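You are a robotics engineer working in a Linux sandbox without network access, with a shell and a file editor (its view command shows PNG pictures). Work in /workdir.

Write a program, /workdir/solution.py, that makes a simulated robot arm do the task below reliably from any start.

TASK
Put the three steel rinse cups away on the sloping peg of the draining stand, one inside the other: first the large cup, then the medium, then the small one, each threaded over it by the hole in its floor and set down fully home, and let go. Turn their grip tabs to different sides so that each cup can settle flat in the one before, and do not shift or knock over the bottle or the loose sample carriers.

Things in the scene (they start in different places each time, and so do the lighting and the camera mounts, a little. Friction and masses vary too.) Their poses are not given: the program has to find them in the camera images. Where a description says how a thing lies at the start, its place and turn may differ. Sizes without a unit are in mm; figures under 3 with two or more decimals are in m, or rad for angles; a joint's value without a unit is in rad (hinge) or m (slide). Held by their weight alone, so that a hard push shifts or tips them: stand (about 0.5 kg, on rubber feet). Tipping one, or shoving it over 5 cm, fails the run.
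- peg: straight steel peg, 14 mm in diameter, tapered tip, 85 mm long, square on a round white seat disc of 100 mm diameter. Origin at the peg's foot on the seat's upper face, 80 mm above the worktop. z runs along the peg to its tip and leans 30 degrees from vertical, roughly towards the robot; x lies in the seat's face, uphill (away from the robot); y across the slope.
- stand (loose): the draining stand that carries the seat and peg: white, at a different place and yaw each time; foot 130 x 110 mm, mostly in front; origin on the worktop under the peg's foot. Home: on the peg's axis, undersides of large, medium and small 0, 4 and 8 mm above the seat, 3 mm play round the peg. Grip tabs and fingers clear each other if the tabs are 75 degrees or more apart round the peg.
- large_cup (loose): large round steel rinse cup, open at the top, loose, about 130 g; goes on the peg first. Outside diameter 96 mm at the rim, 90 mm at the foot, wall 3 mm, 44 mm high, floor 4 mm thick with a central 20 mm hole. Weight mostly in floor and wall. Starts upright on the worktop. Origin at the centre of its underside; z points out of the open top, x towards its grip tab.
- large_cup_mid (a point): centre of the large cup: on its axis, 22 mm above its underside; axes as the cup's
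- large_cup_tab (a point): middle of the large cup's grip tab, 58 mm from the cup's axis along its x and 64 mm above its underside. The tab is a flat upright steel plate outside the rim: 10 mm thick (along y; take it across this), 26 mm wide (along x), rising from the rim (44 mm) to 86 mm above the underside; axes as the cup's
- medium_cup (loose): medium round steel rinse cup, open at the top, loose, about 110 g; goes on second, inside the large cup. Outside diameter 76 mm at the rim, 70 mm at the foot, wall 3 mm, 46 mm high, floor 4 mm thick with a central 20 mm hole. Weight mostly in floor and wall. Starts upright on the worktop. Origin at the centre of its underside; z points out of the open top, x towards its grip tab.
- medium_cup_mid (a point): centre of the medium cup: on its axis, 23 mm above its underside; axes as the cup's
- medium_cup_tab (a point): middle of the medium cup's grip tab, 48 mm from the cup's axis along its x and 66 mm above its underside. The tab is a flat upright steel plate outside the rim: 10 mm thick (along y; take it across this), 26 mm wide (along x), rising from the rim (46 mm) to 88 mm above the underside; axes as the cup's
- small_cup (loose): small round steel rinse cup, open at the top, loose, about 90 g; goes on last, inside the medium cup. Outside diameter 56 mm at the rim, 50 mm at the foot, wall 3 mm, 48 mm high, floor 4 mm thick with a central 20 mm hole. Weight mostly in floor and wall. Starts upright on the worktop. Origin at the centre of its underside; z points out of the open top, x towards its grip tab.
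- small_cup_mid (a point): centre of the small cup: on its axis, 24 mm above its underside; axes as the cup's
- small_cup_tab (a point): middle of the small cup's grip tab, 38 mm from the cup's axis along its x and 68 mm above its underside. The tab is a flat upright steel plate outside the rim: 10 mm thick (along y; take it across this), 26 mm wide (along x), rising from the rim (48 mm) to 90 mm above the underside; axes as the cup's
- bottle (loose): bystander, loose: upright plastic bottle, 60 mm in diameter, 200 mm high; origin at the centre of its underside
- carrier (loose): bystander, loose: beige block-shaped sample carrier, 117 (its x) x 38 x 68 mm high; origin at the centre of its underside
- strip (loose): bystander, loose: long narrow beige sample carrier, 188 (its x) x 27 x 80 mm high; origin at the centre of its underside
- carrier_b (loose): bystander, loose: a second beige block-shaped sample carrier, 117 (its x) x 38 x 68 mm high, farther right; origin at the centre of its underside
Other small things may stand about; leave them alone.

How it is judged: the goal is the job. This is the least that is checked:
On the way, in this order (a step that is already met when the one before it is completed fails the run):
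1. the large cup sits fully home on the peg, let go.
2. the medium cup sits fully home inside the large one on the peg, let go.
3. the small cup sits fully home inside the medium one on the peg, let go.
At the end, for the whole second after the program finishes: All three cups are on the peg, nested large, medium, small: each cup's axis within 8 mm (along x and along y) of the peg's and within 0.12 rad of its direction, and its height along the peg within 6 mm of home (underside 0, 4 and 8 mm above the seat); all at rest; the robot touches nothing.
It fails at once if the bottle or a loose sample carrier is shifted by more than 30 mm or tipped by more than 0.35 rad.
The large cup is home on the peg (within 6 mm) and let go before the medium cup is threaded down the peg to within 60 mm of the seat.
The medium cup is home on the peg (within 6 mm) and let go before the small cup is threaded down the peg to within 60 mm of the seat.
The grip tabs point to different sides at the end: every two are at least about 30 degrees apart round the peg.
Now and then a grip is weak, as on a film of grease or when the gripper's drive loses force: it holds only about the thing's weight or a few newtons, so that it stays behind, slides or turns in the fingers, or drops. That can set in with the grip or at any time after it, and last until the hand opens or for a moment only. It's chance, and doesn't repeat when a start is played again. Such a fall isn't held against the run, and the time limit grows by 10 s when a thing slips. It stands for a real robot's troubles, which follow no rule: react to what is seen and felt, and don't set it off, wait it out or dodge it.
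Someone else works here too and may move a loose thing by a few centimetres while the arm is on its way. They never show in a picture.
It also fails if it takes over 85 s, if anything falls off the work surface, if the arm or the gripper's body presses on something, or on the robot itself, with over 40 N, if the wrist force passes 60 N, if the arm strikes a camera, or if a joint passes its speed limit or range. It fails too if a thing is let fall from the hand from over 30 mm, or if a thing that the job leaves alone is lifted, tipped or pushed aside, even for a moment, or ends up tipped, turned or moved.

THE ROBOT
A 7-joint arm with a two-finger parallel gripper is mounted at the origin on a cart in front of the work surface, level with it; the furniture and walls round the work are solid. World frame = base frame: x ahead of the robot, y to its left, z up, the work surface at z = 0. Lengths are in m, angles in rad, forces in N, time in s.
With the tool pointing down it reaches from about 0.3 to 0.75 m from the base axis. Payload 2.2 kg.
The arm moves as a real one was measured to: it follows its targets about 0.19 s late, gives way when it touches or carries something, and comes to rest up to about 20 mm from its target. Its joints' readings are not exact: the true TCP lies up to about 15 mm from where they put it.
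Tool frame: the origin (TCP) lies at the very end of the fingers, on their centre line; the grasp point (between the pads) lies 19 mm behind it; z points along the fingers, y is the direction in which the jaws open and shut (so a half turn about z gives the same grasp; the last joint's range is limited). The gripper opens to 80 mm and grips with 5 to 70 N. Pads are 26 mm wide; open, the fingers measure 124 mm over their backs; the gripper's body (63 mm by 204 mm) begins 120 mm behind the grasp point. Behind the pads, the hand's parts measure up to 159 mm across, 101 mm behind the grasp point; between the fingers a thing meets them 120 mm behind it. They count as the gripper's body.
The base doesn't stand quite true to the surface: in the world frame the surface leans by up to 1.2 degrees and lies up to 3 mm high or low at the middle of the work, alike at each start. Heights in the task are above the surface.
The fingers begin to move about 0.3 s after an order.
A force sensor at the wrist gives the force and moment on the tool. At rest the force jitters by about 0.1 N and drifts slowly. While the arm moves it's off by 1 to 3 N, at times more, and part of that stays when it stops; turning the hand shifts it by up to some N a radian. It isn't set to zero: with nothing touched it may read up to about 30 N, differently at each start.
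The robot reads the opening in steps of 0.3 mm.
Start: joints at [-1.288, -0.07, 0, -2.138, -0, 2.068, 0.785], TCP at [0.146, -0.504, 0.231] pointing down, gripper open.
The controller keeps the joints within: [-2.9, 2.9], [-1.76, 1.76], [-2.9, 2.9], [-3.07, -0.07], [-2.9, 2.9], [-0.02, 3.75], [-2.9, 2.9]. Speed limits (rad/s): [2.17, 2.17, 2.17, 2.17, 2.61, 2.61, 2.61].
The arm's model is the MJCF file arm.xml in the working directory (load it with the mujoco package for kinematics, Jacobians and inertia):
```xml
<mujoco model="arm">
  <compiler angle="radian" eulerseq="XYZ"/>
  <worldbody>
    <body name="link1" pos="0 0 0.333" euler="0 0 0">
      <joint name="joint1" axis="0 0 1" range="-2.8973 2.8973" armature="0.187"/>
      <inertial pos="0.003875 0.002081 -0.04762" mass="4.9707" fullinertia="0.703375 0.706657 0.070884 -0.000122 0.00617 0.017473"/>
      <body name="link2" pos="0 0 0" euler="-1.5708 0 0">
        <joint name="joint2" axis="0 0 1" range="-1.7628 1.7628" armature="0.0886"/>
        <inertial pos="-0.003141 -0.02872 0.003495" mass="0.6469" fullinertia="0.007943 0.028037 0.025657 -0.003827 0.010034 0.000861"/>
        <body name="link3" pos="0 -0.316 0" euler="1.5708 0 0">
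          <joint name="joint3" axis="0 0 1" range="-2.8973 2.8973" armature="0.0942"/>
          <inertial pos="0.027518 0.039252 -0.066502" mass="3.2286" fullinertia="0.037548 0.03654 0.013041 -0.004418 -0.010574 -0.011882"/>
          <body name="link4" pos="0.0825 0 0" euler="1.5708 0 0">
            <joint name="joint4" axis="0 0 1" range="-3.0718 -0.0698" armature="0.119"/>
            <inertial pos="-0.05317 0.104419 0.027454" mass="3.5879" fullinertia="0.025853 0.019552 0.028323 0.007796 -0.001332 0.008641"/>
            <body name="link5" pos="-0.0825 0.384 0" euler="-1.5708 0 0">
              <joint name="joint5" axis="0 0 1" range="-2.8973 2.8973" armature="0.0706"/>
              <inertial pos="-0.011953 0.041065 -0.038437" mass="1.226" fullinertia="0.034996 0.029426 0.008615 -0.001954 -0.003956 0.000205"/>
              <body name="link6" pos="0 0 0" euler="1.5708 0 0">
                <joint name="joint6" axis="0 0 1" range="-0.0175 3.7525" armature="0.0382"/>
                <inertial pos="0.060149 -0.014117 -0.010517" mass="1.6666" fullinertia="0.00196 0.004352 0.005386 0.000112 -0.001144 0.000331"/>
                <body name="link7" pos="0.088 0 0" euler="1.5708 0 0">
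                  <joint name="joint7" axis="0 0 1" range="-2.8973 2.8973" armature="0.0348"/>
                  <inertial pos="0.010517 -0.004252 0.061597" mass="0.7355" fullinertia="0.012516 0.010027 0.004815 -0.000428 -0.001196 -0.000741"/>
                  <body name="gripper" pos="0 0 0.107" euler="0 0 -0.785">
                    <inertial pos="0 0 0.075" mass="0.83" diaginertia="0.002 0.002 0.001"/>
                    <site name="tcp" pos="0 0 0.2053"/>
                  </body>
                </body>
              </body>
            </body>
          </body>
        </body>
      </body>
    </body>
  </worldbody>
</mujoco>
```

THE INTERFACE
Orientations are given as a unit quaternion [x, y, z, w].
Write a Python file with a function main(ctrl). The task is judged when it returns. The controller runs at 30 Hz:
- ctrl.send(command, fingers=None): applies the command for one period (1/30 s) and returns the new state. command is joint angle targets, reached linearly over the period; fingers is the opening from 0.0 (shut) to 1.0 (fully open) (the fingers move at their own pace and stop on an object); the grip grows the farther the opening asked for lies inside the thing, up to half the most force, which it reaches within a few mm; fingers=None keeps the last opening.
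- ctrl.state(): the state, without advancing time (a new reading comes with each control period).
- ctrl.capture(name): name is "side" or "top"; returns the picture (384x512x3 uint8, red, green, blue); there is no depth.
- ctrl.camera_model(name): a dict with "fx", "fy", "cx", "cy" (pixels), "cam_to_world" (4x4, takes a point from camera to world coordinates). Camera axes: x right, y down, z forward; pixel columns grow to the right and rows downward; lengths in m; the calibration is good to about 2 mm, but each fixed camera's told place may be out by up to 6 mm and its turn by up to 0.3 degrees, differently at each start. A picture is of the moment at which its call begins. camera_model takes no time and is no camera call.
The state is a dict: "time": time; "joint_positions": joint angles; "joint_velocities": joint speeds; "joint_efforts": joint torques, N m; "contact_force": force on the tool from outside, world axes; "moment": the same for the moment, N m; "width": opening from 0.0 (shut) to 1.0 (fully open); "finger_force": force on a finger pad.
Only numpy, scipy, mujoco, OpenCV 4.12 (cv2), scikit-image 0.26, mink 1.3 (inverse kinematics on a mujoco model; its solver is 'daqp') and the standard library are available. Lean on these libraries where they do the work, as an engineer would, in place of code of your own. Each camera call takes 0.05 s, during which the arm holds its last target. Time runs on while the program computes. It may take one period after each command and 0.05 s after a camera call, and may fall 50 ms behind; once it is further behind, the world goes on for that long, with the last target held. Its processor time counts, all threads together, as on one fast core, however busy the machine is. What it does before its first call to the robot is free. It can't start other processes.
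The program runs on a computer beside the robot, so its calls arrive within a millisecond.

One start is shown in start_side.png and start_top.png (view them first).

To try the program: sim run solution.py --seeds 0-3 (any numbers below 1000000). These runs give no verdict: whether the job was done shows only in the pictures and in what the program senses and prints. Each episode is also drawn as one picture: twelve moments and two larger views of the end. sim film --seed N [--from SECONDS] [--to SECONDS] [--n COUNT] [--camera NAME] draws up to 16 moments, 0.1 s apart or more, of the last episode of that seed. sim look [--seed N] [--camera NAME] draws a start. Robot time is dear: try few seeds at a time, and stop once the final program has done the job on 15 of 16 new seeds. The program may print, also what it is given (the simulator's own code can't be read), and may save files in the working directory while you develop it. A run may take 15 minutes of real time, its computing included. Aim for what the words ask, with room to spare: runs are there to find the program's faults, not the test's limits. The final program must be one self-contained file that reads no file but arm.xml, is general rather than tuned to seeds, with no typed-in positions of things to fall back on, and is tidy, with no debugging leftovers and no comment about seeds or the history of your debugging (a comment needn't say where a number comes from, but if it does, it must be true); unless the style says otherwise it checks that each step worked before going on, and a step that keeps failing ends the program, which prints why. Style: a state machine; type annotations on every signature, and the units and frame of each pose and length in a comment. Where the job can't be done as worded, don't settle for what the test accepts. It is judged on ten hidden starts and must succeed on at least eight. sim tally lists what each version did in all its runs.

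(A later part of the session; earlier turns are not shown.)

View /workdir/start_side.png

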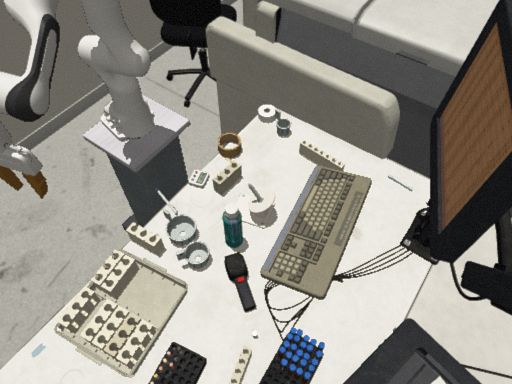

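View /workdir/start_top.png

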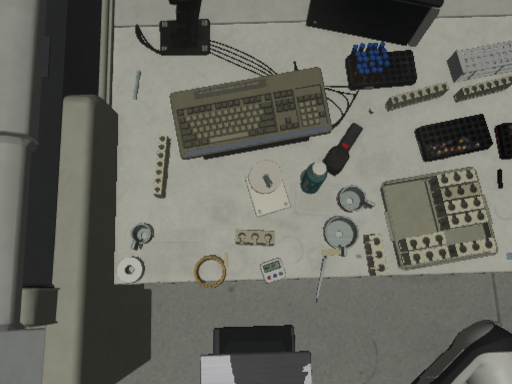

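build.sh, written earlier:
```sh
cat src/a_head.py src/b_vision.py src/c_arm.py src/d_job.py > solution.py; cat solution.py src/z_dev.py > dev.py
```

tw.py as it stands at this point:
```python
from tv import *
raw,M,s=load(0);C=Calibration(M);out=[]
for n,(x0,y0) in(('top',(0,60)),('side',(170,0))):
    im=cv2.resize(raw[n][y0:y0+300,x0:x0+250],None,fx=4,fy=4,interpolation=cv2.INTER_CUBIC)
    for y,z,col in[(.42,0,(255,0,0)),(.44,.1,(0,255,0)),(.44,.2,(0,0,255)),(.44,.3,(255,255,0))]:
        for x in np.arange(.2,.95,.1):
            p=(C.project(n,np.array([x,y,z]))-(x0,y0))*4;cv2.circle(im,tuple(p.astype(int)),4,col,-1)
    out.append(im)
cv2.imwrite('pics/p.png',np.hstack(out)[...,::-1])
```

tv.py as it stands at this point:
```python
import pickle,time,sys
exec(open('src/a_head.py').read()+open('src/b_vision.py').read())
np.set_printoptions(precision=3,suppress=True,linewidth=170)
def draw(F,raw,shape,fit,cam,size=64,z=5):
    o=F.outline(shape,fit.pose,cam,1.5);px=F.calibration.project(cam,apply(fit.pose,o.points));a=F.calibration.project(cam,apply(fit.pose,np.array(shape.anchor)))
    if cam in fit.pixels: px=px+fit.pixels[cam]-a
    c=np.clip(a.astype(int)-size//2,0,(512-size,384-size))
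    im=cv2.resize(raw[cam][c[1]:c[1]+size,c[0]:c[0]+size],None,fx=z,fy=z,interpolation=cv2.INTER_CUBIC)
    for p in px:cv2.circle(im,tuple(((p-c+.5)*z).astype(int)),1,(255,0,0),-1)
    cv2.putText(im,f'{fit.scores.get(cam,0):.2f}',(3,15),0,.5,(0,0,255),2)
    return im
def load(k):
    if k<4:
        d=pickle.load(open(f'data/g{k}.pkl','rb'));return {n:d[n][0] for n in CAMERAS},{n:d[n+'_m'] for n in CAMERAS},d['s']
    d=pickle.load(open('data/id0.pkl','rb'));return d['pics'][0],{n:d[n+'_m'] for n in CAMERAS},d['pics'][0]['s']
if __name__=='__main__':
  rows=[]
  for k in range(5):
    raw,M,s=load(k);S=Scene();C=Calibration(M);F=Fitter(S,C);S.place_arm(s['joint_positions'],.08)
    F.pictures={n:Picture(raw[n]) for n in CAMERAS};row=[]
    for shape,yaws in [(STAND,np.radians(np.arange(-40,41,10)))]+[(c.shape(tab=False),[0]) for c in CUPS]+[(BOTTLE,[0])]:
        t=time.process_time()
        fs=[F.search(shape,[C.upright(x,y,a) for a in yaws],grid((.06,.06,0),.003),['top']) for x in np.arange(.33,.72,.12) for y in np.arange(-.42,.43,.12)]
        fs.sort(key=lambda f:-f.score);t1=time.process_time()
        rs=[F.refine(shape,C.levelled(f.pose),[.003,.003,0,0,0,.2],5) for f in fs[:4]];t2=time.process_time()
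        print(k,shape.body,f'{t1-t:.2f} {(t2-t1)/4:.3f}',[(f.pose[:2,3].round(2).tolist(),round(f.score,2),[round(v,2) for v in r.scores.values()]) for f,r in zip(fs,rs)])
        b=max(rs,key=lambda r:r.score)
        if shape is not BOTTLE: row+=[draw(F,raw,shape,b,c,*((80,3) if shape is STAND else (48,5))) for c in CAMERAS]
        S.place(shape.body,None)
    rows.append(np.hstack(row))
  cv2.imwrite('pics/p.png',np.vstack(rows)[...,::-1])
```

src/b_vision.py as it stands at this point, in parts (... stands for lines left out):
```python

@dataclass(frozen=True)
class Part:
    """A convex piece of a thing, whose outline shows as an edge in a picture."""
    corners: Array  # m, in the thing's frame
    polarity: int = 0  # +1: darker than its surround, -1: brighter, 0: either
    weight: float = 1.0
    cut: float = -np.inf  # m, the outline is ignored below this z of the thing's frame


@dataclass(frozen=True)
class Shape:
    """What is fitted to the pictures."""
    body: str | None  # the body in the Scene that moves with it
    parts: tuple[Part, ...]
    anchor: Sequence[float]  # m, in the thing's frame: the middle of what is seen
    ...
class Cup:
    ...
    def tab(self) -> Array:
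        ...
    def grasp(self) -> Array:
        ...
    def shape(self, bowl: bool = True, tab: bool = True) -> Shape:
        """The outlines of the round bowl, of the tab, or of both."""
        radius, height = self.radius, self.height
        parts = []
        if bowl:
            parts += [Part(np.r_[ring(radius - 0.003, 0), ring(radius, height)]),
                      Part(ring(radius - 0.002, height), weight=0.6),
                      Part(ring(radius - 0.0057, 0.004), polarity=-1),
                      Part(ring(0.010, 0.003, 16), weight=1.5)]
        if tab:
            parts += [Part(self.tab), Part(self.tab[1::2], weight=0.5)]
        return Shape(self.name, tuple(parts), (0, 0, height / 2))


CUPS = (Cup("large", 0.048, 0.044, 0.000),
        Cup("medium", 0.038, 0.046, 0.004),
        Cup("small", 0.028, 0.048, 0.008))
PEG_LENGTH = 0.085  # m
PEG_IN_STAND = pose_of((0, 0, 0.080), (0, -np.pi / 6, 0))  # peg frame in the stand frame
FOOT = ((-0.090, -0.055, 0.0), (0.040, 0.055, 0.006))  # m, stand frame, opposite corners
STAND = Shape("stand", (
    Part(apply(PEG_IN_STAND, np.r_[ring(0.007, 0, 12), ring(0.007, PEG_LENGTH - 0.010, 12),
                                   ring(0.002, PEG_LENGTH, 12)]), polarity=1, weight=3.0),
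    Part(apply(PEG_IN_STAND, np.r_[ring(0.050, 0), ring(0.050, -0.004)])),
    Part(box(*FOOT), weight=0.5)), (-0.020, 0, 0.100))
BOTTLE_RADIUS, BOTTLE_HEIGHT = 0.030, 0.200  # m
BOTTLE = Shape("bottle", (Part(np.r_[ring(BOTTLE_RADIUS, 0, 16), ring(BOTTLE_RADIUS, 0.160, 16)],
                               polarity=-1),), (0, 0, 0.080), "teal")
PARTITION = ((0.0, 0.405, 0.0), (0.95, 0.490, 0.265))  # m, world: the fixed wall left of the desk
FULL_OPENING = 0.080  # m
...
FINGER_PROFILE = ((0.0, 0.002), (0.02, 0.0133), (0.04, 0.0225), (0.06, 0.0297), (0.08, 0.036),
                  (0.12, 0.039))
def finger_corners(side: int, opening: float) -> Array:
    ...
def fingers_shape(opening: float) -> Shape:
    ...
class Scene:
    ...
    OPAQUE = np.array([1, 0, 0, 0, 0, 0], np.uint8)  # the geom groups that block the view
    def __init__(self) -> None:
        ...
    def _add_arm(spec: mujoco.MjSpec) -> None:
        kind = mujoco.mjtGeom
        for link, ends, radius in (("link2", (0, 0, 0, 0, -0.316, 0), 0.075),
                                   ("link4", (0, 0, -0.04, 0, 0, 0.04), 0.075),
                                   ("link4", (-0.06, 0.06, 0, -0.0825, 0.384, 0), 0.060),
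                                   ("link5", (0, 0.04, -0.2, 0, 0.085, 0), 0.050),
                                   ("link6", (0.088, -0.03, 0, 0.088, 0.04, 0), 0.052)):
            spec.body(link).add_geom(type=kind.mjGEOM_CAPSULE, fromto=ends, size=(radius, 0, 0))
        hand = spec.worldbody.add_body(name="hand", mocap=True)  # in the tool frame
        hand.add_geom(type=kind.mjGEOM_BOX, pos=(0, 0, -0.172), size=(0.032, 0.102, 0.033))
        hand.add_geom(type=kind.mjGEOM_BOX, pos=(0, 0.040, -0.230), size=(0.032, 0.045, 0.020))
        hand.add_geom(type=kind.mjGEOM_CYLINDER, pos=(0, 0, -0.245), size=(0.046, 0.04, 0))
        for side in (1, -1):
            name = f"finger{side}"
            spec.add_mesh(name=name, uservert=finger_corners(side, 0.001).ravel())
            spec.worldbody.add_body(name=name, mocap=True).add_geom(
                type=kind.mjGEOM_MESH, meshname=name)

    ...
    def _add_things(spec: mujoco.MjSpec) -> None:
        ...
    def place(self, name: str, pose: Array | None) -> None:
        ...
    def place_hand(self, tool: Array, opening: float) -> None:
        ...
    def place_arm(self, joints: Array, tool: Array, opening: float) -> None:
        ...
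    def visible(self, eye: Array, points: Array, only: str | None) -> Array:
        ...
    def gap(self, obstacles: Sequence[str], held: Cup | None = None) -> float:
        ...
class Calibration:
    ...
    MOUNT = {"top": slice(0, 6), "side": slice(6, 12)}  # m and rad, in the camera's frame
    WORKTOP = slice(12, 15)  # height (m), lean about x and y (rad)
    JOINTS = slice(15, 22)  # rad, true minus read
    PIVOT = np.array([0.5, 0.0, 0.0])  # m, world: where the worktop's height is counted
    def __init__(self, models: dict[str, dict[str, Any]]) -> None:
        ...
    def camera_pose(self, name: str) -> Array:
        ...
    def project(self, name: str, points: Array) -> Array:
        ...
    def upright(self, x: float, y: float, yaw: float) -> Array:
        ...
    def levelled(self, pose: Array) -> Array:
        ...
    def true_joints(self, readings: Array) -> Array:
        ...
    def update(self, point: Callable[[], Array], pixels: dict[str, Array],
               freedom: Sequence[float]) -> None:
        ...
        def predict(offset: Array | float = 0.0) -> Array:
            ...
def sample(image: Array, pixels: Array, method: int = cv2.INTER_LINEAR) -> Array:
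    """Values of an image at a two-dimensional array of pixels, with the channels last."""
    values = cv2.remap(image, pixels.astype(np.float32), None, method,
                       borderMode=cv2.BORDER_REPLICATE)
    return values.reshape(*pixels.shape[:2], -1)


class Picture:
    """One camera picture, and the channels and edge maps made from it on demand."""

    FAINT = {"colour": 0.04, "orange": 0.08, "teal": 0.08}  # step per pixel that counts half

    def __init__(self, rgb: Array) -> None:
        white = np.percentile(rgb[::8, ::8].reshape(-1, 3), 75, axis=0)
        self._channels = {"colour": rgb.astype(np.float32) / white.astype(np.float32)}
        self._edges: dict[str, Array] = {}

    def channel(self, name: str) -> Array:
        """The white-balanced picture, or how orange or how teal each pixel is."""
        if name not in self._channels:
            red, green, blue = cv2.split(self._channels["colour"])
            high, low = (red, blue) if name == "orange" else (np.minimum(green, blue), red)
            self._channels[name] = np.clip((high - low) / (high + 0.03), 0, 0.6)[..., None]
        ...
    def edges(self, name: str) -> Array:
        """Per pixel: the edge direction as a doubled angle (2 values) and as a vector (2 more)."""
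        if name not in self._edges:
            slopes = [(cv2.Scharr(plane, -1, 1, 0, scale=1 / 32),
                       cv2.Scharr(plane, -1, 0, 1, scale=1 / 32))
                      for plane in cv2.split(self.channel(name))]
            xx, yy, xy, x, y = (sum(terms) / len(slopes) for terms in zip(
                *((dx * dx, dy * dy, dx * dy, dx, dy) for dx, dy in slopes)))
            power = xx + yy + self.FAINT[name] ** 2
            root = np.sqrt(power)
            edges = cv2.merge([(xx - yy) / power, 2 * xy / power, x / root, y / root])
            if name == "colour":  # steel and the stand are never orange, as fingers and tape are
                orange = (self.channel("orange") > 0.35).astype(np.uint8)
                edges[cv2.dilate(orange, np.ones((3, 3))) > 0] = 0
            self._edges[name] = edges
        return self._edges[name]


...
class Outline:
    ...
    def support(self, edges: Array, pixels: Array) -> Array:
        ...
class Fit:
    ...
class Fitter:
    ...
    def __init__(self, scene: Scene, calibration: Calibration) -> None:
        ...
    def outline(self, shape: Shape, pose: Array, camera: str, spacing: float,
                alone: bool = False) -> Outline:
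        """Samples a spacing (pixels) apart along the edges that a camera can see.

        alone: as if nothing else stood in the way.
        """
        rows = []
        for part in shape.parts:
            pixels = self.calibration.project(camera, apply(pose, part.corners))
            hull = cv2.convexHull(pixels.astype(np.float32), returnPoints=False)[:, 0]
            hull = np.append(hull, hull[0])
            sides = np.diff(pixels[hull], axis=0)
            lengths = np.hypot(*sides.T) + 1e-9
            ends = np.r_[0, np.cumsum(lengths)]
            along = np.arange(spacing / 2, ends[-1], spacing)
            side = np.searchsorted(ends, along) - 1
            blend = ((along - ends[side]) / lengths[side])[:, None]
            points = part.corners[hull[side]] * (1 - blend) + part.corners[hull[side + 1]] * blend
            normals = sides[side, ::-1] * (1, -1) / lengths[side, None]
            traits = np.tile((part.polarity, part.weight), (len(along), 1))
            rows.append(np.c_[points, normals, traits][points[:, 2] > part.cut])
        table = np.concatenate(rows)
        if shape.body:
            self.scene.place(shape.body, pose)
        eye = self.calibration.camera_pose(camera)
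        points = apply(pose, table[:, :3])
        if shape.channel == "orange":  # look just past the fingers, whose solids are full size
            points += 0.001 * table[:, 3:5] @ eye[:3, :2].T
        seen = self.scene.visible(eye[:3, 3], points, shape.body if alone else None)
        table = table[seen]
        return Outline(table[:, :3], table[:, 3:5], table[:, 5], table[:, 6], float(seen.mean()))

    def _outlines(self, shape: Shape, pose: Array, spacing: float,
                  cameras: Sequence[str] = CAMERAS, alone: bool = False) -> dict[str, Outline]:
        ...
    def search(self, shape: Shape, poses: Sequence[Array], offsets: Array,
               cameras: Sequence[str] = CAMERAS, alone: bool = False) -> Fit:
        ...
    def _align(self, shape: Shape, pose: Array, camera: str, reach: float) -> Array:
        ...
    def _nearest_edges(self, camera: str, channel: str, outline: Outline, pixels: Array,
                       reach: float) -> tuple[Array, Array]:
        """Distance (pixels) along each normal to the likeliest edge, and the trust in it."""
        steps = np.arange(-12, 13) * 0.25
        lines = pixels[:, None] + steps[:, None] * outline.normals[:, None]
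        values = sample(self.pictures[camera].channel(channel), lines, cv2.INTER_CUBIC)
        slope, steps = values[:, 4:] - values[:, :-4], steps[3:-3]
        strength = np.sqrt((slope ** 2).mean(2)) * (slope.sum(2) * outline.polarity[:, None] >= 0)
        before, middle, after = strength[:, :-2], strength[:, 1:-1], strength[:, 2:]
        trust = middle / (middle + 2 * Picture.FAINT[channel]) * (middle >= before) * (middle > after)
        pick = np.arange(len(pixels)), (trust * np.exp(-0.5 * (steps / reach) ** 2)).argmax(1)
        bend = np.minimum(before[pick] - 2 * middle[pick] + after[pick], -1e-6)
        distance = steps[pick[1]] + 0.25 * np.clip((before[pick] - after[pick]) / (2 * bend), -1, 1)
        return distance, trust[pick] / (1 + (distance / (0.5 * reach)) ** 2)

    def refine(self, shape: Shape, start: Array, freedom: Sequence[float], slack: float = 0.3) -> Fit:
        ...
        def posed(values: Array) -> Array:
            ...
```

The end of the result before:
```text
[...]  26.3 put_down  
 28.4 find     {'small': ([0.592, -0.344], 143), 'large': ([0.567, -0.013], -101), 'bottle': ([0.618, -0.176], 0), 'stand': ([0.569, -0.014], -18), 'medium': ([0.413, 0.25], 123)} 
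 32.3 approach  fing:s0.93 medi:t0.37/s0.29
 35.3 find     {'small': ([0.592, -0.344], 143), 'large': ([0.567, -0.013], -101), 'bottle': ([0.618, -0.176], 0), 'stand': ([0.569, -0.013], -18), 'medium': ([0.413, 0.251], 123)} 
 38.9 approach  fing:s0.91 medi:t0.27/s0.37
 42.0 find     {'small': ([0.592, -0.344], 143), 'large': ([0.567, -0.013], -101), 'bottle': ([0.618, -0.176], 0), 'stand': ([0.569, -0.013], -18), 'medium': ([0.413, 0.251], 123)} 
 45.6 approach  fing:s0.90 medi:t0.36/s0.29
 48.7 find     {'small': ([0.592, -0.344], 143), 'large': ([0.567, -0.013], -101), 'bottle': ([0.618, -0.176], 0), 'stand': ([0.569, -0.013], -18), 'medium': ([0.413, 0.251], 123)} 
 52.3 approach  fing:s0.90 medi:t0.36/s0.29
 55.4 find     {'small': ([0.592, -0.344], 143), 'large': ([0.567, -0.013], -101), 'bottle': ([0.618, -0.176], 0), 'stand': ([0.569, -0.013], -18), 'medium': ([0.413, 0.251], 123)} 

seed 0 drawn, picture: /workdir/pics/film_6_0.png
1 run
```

```bash
cd /workdir; cat > show.py <<'E'
import pickle,sys
exec(open('solution.py').read())
def restore(R,f):
    S=Scene();C=Calibration(R['models']);C.errors=f['cal'].copy();F=Fitter(S,C);S.data.mocap_pos[:]=f['mp'];S.data.mocap_quat[:]=f['mq'];S.data.qpos[:]=f['q'];S.on_stand=dict(f['on']);mujoco.mj_kinematics(S.model,S.data)
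    return F
def shape_of(f,L):
    if f['body'] is None: return fingers_shape(L['s']['width']*.08)
    if f['body']=='stand': return STAND
    if f['body']=='bottle': return BOTTLE
    return [c for c in CUPS if c.name==f['body']][0].shape()
def tile(R,f,size=60,z=4):
    L=R['looks'][f['look']];F=restore(R,f);shape=shape_of(f,L);o=[]
    for cam in CAMERAS:
        ol=F.outline(shape,f['pose'],cam,2);px=F.calibration.project(cam,apply(f['pose'],ol.points));a=F.calibration.project(cam,apply(f['pose'],np.array(shape.anchor)))
        if cam in f['pixels']: px=px+f['pixels'][cam]-a
        c=np.clip(a.astype(int)-size//2,0,(512-size,384-size))
        im=cv2.resize(L[cam][c[1]:c[1]+size,c[0]:c[0]+size],None,fx=z,fy=z,interpolation=cv2.INTER_CUBIC)
        for p in px:cv2.circle(im,tuple(((p-c+.5)*z).astype(int)),1,(255,0,0),-1)
        cv2.putText(im,f"{L['s']['time']:.1f} {L['state'][0]} {f['scores'].get(cam,0):.2f}",(3,15),0,.5,(0,255,0),2);o.append(im)
    return np.hstack(o)
if __name__=='__main__':
    R=pickle.load(open(f'data/r{sys.argv[1]}.pkl','rb'));t0,t1=map(float,sys.argv[2:4]);sel={}
    for f in R['fits']:
        if t0<=R['looks'][f['look']]['s']['time']<=t1 and f['body'] and f['slack']<1 and (f['look'],f['body']) not in sel or f['body'] and f['slack']<1 and (f['look'],f['body']) in sel and f['score']>sel[f['look'],f['body']]['score']+.05: sel[f['look'],f['body']]=f
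    T=[tile(R,f) for f in sel.values()][:28];T+=[T[0]*0]*(-len(T)%4)
    cv2.imwrite('pics/p.png',np.vstack([np.hstack(T[i:i+4]) for i in range(0,len(T),4)])[...,::-1])
E
python show.py 336249 0 40
```

View /workdir/pics/p.png

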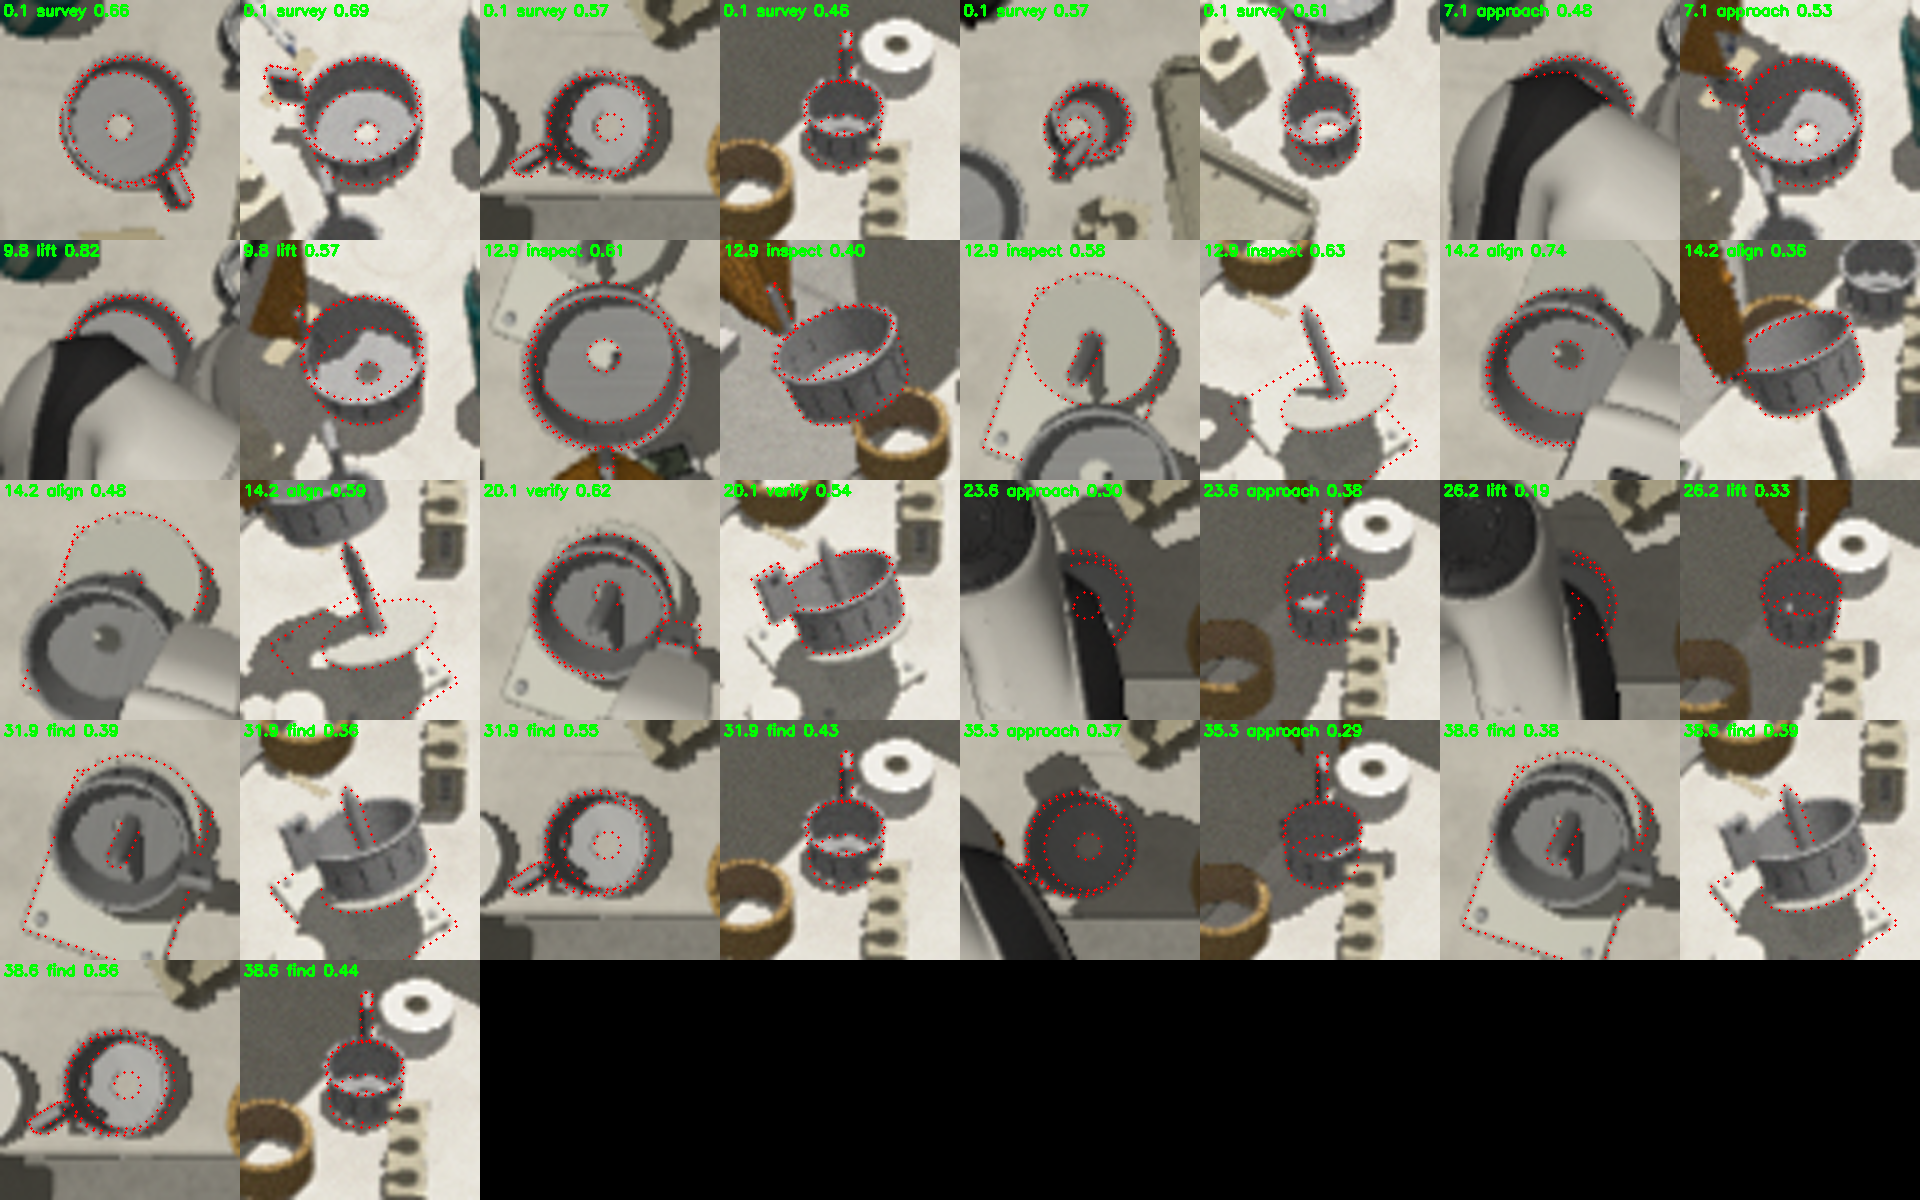

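```bash
cd /workdir; python - <<'E'
s=open('src/b_vision.py').read()
s=s.replace('''this z of the thing's frame
''','''this z of the thing's frame
    near_side: bool = False  # only the side of a ring round z that faces the camera counts
''',1)
s=s.replace('''                      Part(ring(radius - 0.002, height), weight=0.6),
''','''                      Part(ring(radius + 0.0003, height), polarity=-1, weight=0.6, near_side=True),
                      Part(ring(radius - 0.0033, height), polarity=1, weight=0.6),
''')
s=s.replace('''        rows = []
        for part in shape.parts:''','''        eye = self.calibration.camera_pose(camera)
        local_eye = (eye[:3, 3] - pose[:3, 3]) @ pose[:3, :3]
        rows = []
        for part in shape.parts:''')
s=s.replace('''            rows.append(np.c_[points, normals, traits][points[:, 2] > part.cut])
''','''            keep = points[:, 2] > part.cut
            if part.near_side:
                keep &= points[:, :2] @ local_eye[:2] > 0.1 * np.hypot(*points[:, :2].T) * local_eye[2]
            rows.append(np.c_[points, normals, traits][keep])
''')
s=s.replace('''        eye = self.calibration.camera_pose(camera)
        points = apply''','''        points = apply''')
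s=s.replace('''            power = xx + yy + self.FAINT[name] ** 2
''','''            power = xx + yy + self.faint(name) ** 2
''')
s=s.replace('''    FAINT = {"colour": 0.04, "orange": 0.08, "teal": 0.08}  # step per pixel that counts half

''','')
s=s.replace('''        self._edges: dict[str, Array] = {}
''','''        self._edges: dict[str, Array] = {}
        brightness = cv2.blur(self._channels["colour"][..., 1], (3, 3))
        self._faint = {"colour": 0.008 + 0.03 * brightness, "orange": np.full_like(brightness, 0.08)}

    def faint(self, name: str) -> Array:
        """Per pixel: the slope at which an edge counts half. It is less in the shade."""
        return self._faint.get(name, self._faint["orange"])
''')
s=s.replace('''        trust = middle / (middle + 2 * Picture.FAINT[channel]) *''','''        faint = sample(self.pictures[camera].faint(channel), pixels[:, None])[:, 0]
        trust = middle / (middle + 2 * faint) *''')
s=s.replace("(distance / (0.5 * reach)) ** 2","(distance / (0.8 * reach)) ** 2")
open('src/b_vision.py','w').write(s)
E
sh build.sh; cat > re.py.txt <<'E'
E
rm re.py.txt; cat > t3.py <<'E'
from show import *
np.set_printoptions(precision=1,suppress=True,linewidth=200)
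R=pickle.load(open('data/r336249.pkl','rb'))
for f in R['fits']:
    L=R['looks'][f['look']]
    if f['body'] in(None,'bottle') or f['slack']>1 or L['s']['time']>40: continue
    F=restore(R,f);F.pictures={n:Picture(L[n]) for n in CAMERAS}
    g=F.refine(shape_of(f,L),f['start'],(.002,.0015,.002,.01,.02,.01))
    print(f"{L['s']['time']:.1f}",L['state'][0],f['body'],np.array(list(f['scores'].values()))*100,np.array(list(g.scores.values()))*100,difference(f['pose'],g.pose)[:3]*1e3)
out=[]
for f in [f for f in R['fits'] if f['body'] is None][:8]:
    F=restore(R,f);L=R['looks'][f['look']];cam='top';E=F.calibration.camera_pose(cam);M=R['models'][cam]
    u,v=np.meshgrid(np.arange(100,400),np.arange(134,384));d=np.c_[(u.ravel()-M['cx'])/M['fx'],(v.ravel()-M['cy'])/M['fy'],np.ones(u.size)]@E[:3,:3].T
    m=~F.scene.visible(E[:3,3],E[:3,3]+d*1.15,None).reshape(u.shape)
    im=L[cam][134:,100:400].copy();cs,_=cv2.findContours(m.astype(np.uint8),cv2.RETR_LIST,cv2.CHAIN_APPROX_NONE);cv2.drawContours(im,cs,-1,(255,0,0));out.append(im)
cv2.imwrite('pics/p.png',cv2.resize(np.vstack([np.hstack(out[:4]),np.hstack(out[4:])]),None,fx=1.6,fy=1.6)[...,::-1])
E
python t3.py
```

View /workdir/pics/p.png

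```text
0.1 survey large [66.3 69.3] [60.3 61.7] [ 0.2 -0.1 -0.5]
0.1 survey medium [56.9 45.8] [51.7 42.8] [ 0.4 -0.4 -1.2]
0.1 survey small [57.4 60.7] [56.4 58.9] [-0.1 -0.2 -0.5]
7.1 approach large [47.8 53.3] [47.4 50.1] [ 0.4 -0.2 -0.5]
9.8 lift large [81.8 56.7] [80.1 59. ] [ 0.  -0.  -0.3]
9.8 lift large [83.3 58.2] [84.3 57.9] [ 0.2 -0.1  1.1]
12.9 inspect large [60.7 39.8] [57.5 42.3] [-0.  -0.1 -0. ]
12.9 inspect large [61.4 42.2] [57.8 42.1] [-0.2 -0.1  0.4]
12.9 inspect stand [58.  63.4] [61.9 64.9] [-0.2 -1.2  1.1]
14.2 align large [74.  35.8] [71. 30.] [0.2 0.3 1. ]
14.2 align large [74.3 39.3] [70.8 28.9] [ 0.1  0.  -0.4]
14.2 align stand [47.9 59.2] [49.1 60.9] [-0.1 -0.7  0.7]
20.1 verify large [62.  54.3] [61.8 49.3] [-0.1  0.   0. ]
23.6 approach medium [30.3 38.4] [32.2 40.5] [ 0.3 -0.1  0.1]
26.2 lift medium [18.8 33. ] [19.7 37.3] [ 0.5  0.2 -0.6]
26.2 lift medium [23.2 30.2] [31.7 32.7] [-0.3  0.  -0.3]
31.9 find stand [38.8 35.9] [40.4 37.8] [-0.2 -1.1  0.4]
31.9 find medium [55.5 43. ] [50.6 39.8] [ 0.9 -0.5 -1.2]
35.3 approach medium [37.2 28.9] [48.3 32.6] [-1.  -0.2  0.7]
38.6 find stand [38.3 39.2] [39.9 39.2] [ 0.3 -0.9  0. ]
38.6 find medium [55.5 43.7] [50.8 41.2] [ 0.9 -0.4 -0.9]
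```

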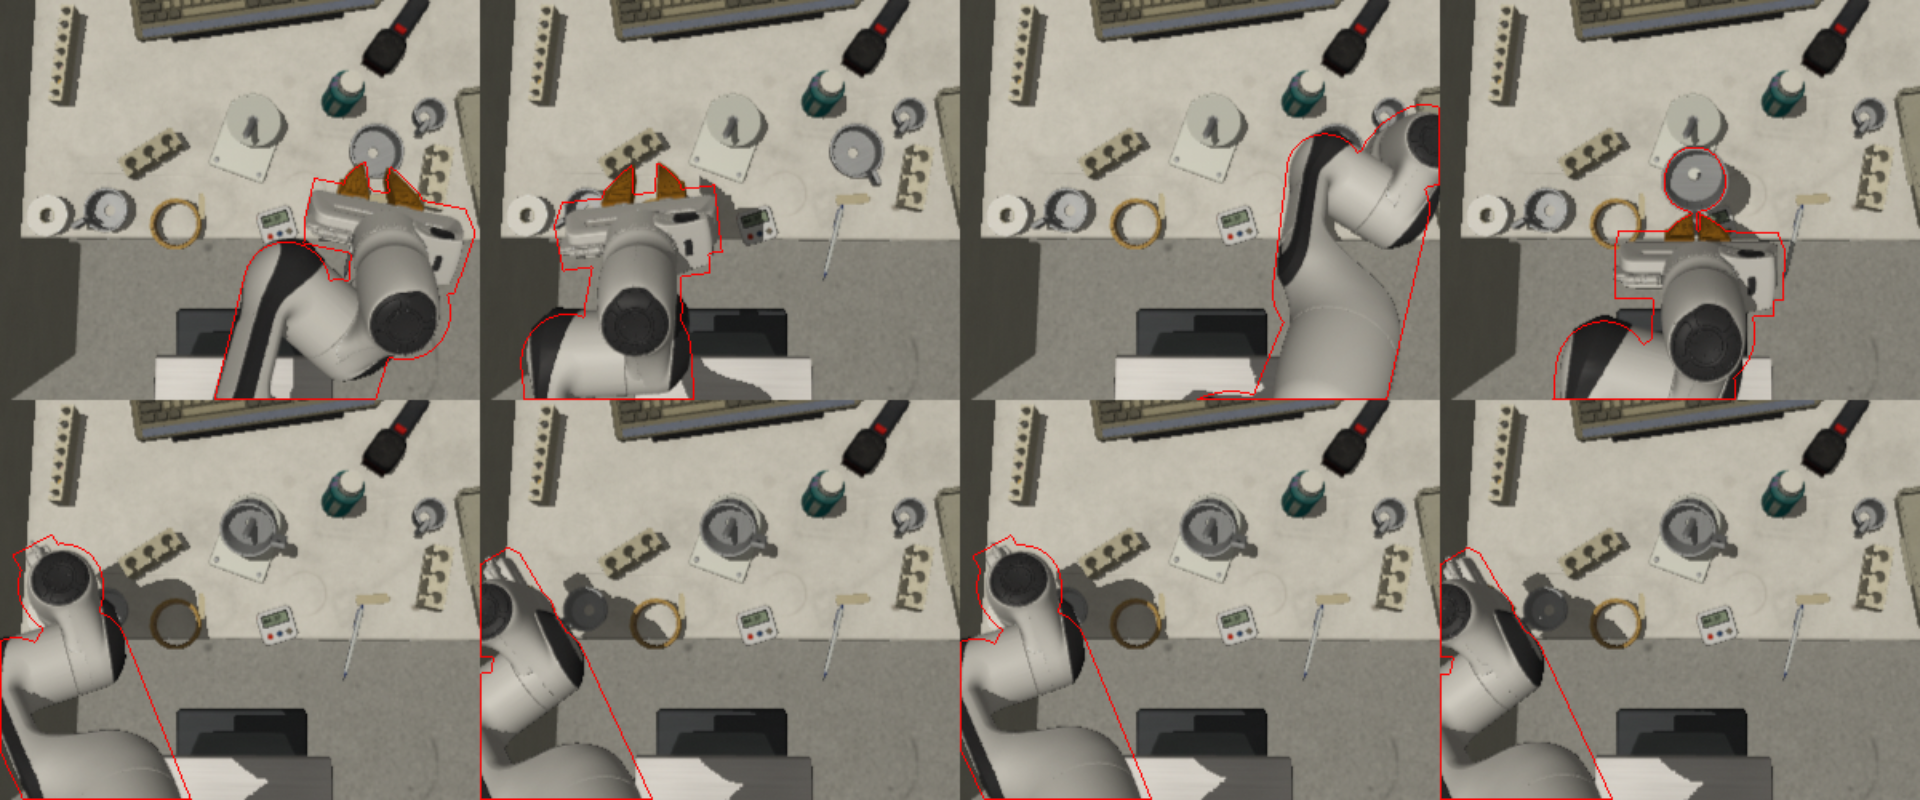

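```bash
cd /workdir; python - <<'E'
s=open('src/b_vision.py').read()
s=s.replace('''                                   ("link6", (0.088''','''                                   ("link6", (0, 0, 0.01, 0.06, 0, 0), 0.058),
                                   ("link6", (0.088''')
open('src/b_vision.py','w').write(s)
E
sh build.sh; cat > t4.py <<'E'
from show import *
np.set_printoptions(precision=2,suppress=True,linewidth=200)
R=pickle.load(open('data/r336249.pkl','rb'));seen=set();T=[]
for f in R['fits']:
    L=R['looks'][f['look']]
    if f['body'] in(None,'bottle','stand') or f['slack']>1 or L['s']['time']>21 or (f['look'],f['body']) in seen: continue
    seen.add((f['look'],f['body']))
    F=restore(R,f);F.pictures={n:Picture(L[n]) for n in CAMERAS};sh=shape_of(f,L)
    g=F.refine(sh,f['start'],(.002,.0015,.002,.01,.02,.01))
    for cam in g.pixels:
        shift=g.pixels[cam]-F.calibration.project(cam,apply(g.pose,np.array(sh.anchor)));o=[]
        for p in sh.parts:
            ol=F.outline(replace(sh,parts=(p,)),g.pose,cam,1)
            if len(ol.points)<3:o.append('     -     ');continue
            px=F.calibration.project(cam,apply(g.pose,ol.points))+shift
            d,t=F._nearest_edges(cam,'colour',ol,px,1.);o.append(f"{ol.support(F.pictures[cam].edges('colour'),px[None])[0]/ol.weight.sum():5.2f} {np.average(d,weights=t+1e-9):+.2f}")
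        print(L['state'][0][:6],f['body'][:5],cam[:3],' | '.join(o))
    if L['state'][0] in('inspect','align','verify'): T.append(tile(R,dict(f,pose=g.pose,pixels=g.pixels),48,10))
cv2.imwrite('pics/p.png',np.vstack(T)[...,::-1])
E
python t4.py
```

View /workdir/pics/p.png

```text
survey large top  0.77 -0.26 |  0.15 +0.13 |  0.43 +0.41 |  0.76 -0.03 |  0.68 -0.28 |  0.40 +0.05 |  0.48 -0.09
survey large sid  0.74 -0.19 |  0.74 +0.07 |  0.28 +0.29 |  0.84 -0.28 |  0.59 -0.45 |  0.52 -0.30 |  0.39 -0.11
survey mediu top  0.62 -0.25 |  0.96 -0.06 |  0.25 +0.30 |  0.84 -0.33 |  0.25 -0.17 |  0.24 -0.11 |  0.33 +0.17
survey mediu sid  0.47 -0.16 |  0.43 +0.12 |  0.36 +0.05 |  0.54 -0.19 |  0.15 +0.09 |  0.38 +0.02 |  0.43 -0.24
survey small top  0.80 -0.14 |  0.51 +0.11 |  0.53 +0.41 |  0.74 -0.08 |  0.56 -0.36 |  0.22 +0.33 |  0.12 +0.17
survey small sid  0.75 -0.24 |  0.61 +0.02 |  0.37 +0.21 |  0.80 -0.25 |  0.32 -0.01 |  0.52 +0.04 |  0.51 -0.01
approa large sid  0.67 -0.02 |  0.72 +0.10 |  0.21 +0.30 |  0.58 -0.60 |  0.62 -0.40 |  0.13 -0.37 | -0.01 -0.17
lift large sid  0.68 -0.10 |  0.71 +0.37 |  0.33 +0.17 |  0.60 -0.45 |  0.86 -0.08 |  0.19 -0.05 |  0.04 -0.10
inspec large top  0.69 -0.16 | -0.09 +0.12 |  0.79 +0.31 |  0.57 -0.08 |  0.60 -0.14 |  0.03 -0.10 |  0.10 -0.20
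inspec large sid  0.44 -0.16 |  0.82 +0.34 |  0.41 -0.03 |  0.41 +0.12 |      -      |  0.01 -0.29 |  0.00 +0.13
align large top  0.84 -0.25 |  0.08 +0.33 |  0.88 +0.44 |  0.68 -0.04 |  0.60 -0.12 |      -      |      -     
align large sid  0.68 +0.00 |  0.35 +0.53 |  0.16 -0.25 | -0.82 -0.31 |      -      |  0.02 +0.09 |  0.00 +0.36
verify large top  0.89 -0.18 |  0.34 +0.22 |  0.71 +0.28 |  0.58 -0.16 |  0.26 -0.13 |  0.12 -0.08 |  0.57 +0.12
verify large sid  0.75 -0.23 |  0.65 +0.28 |  0.44 -0.11 | -0.45 -0.05 |      -      |  0.52 -0.29 |  0.65 -0.20
```

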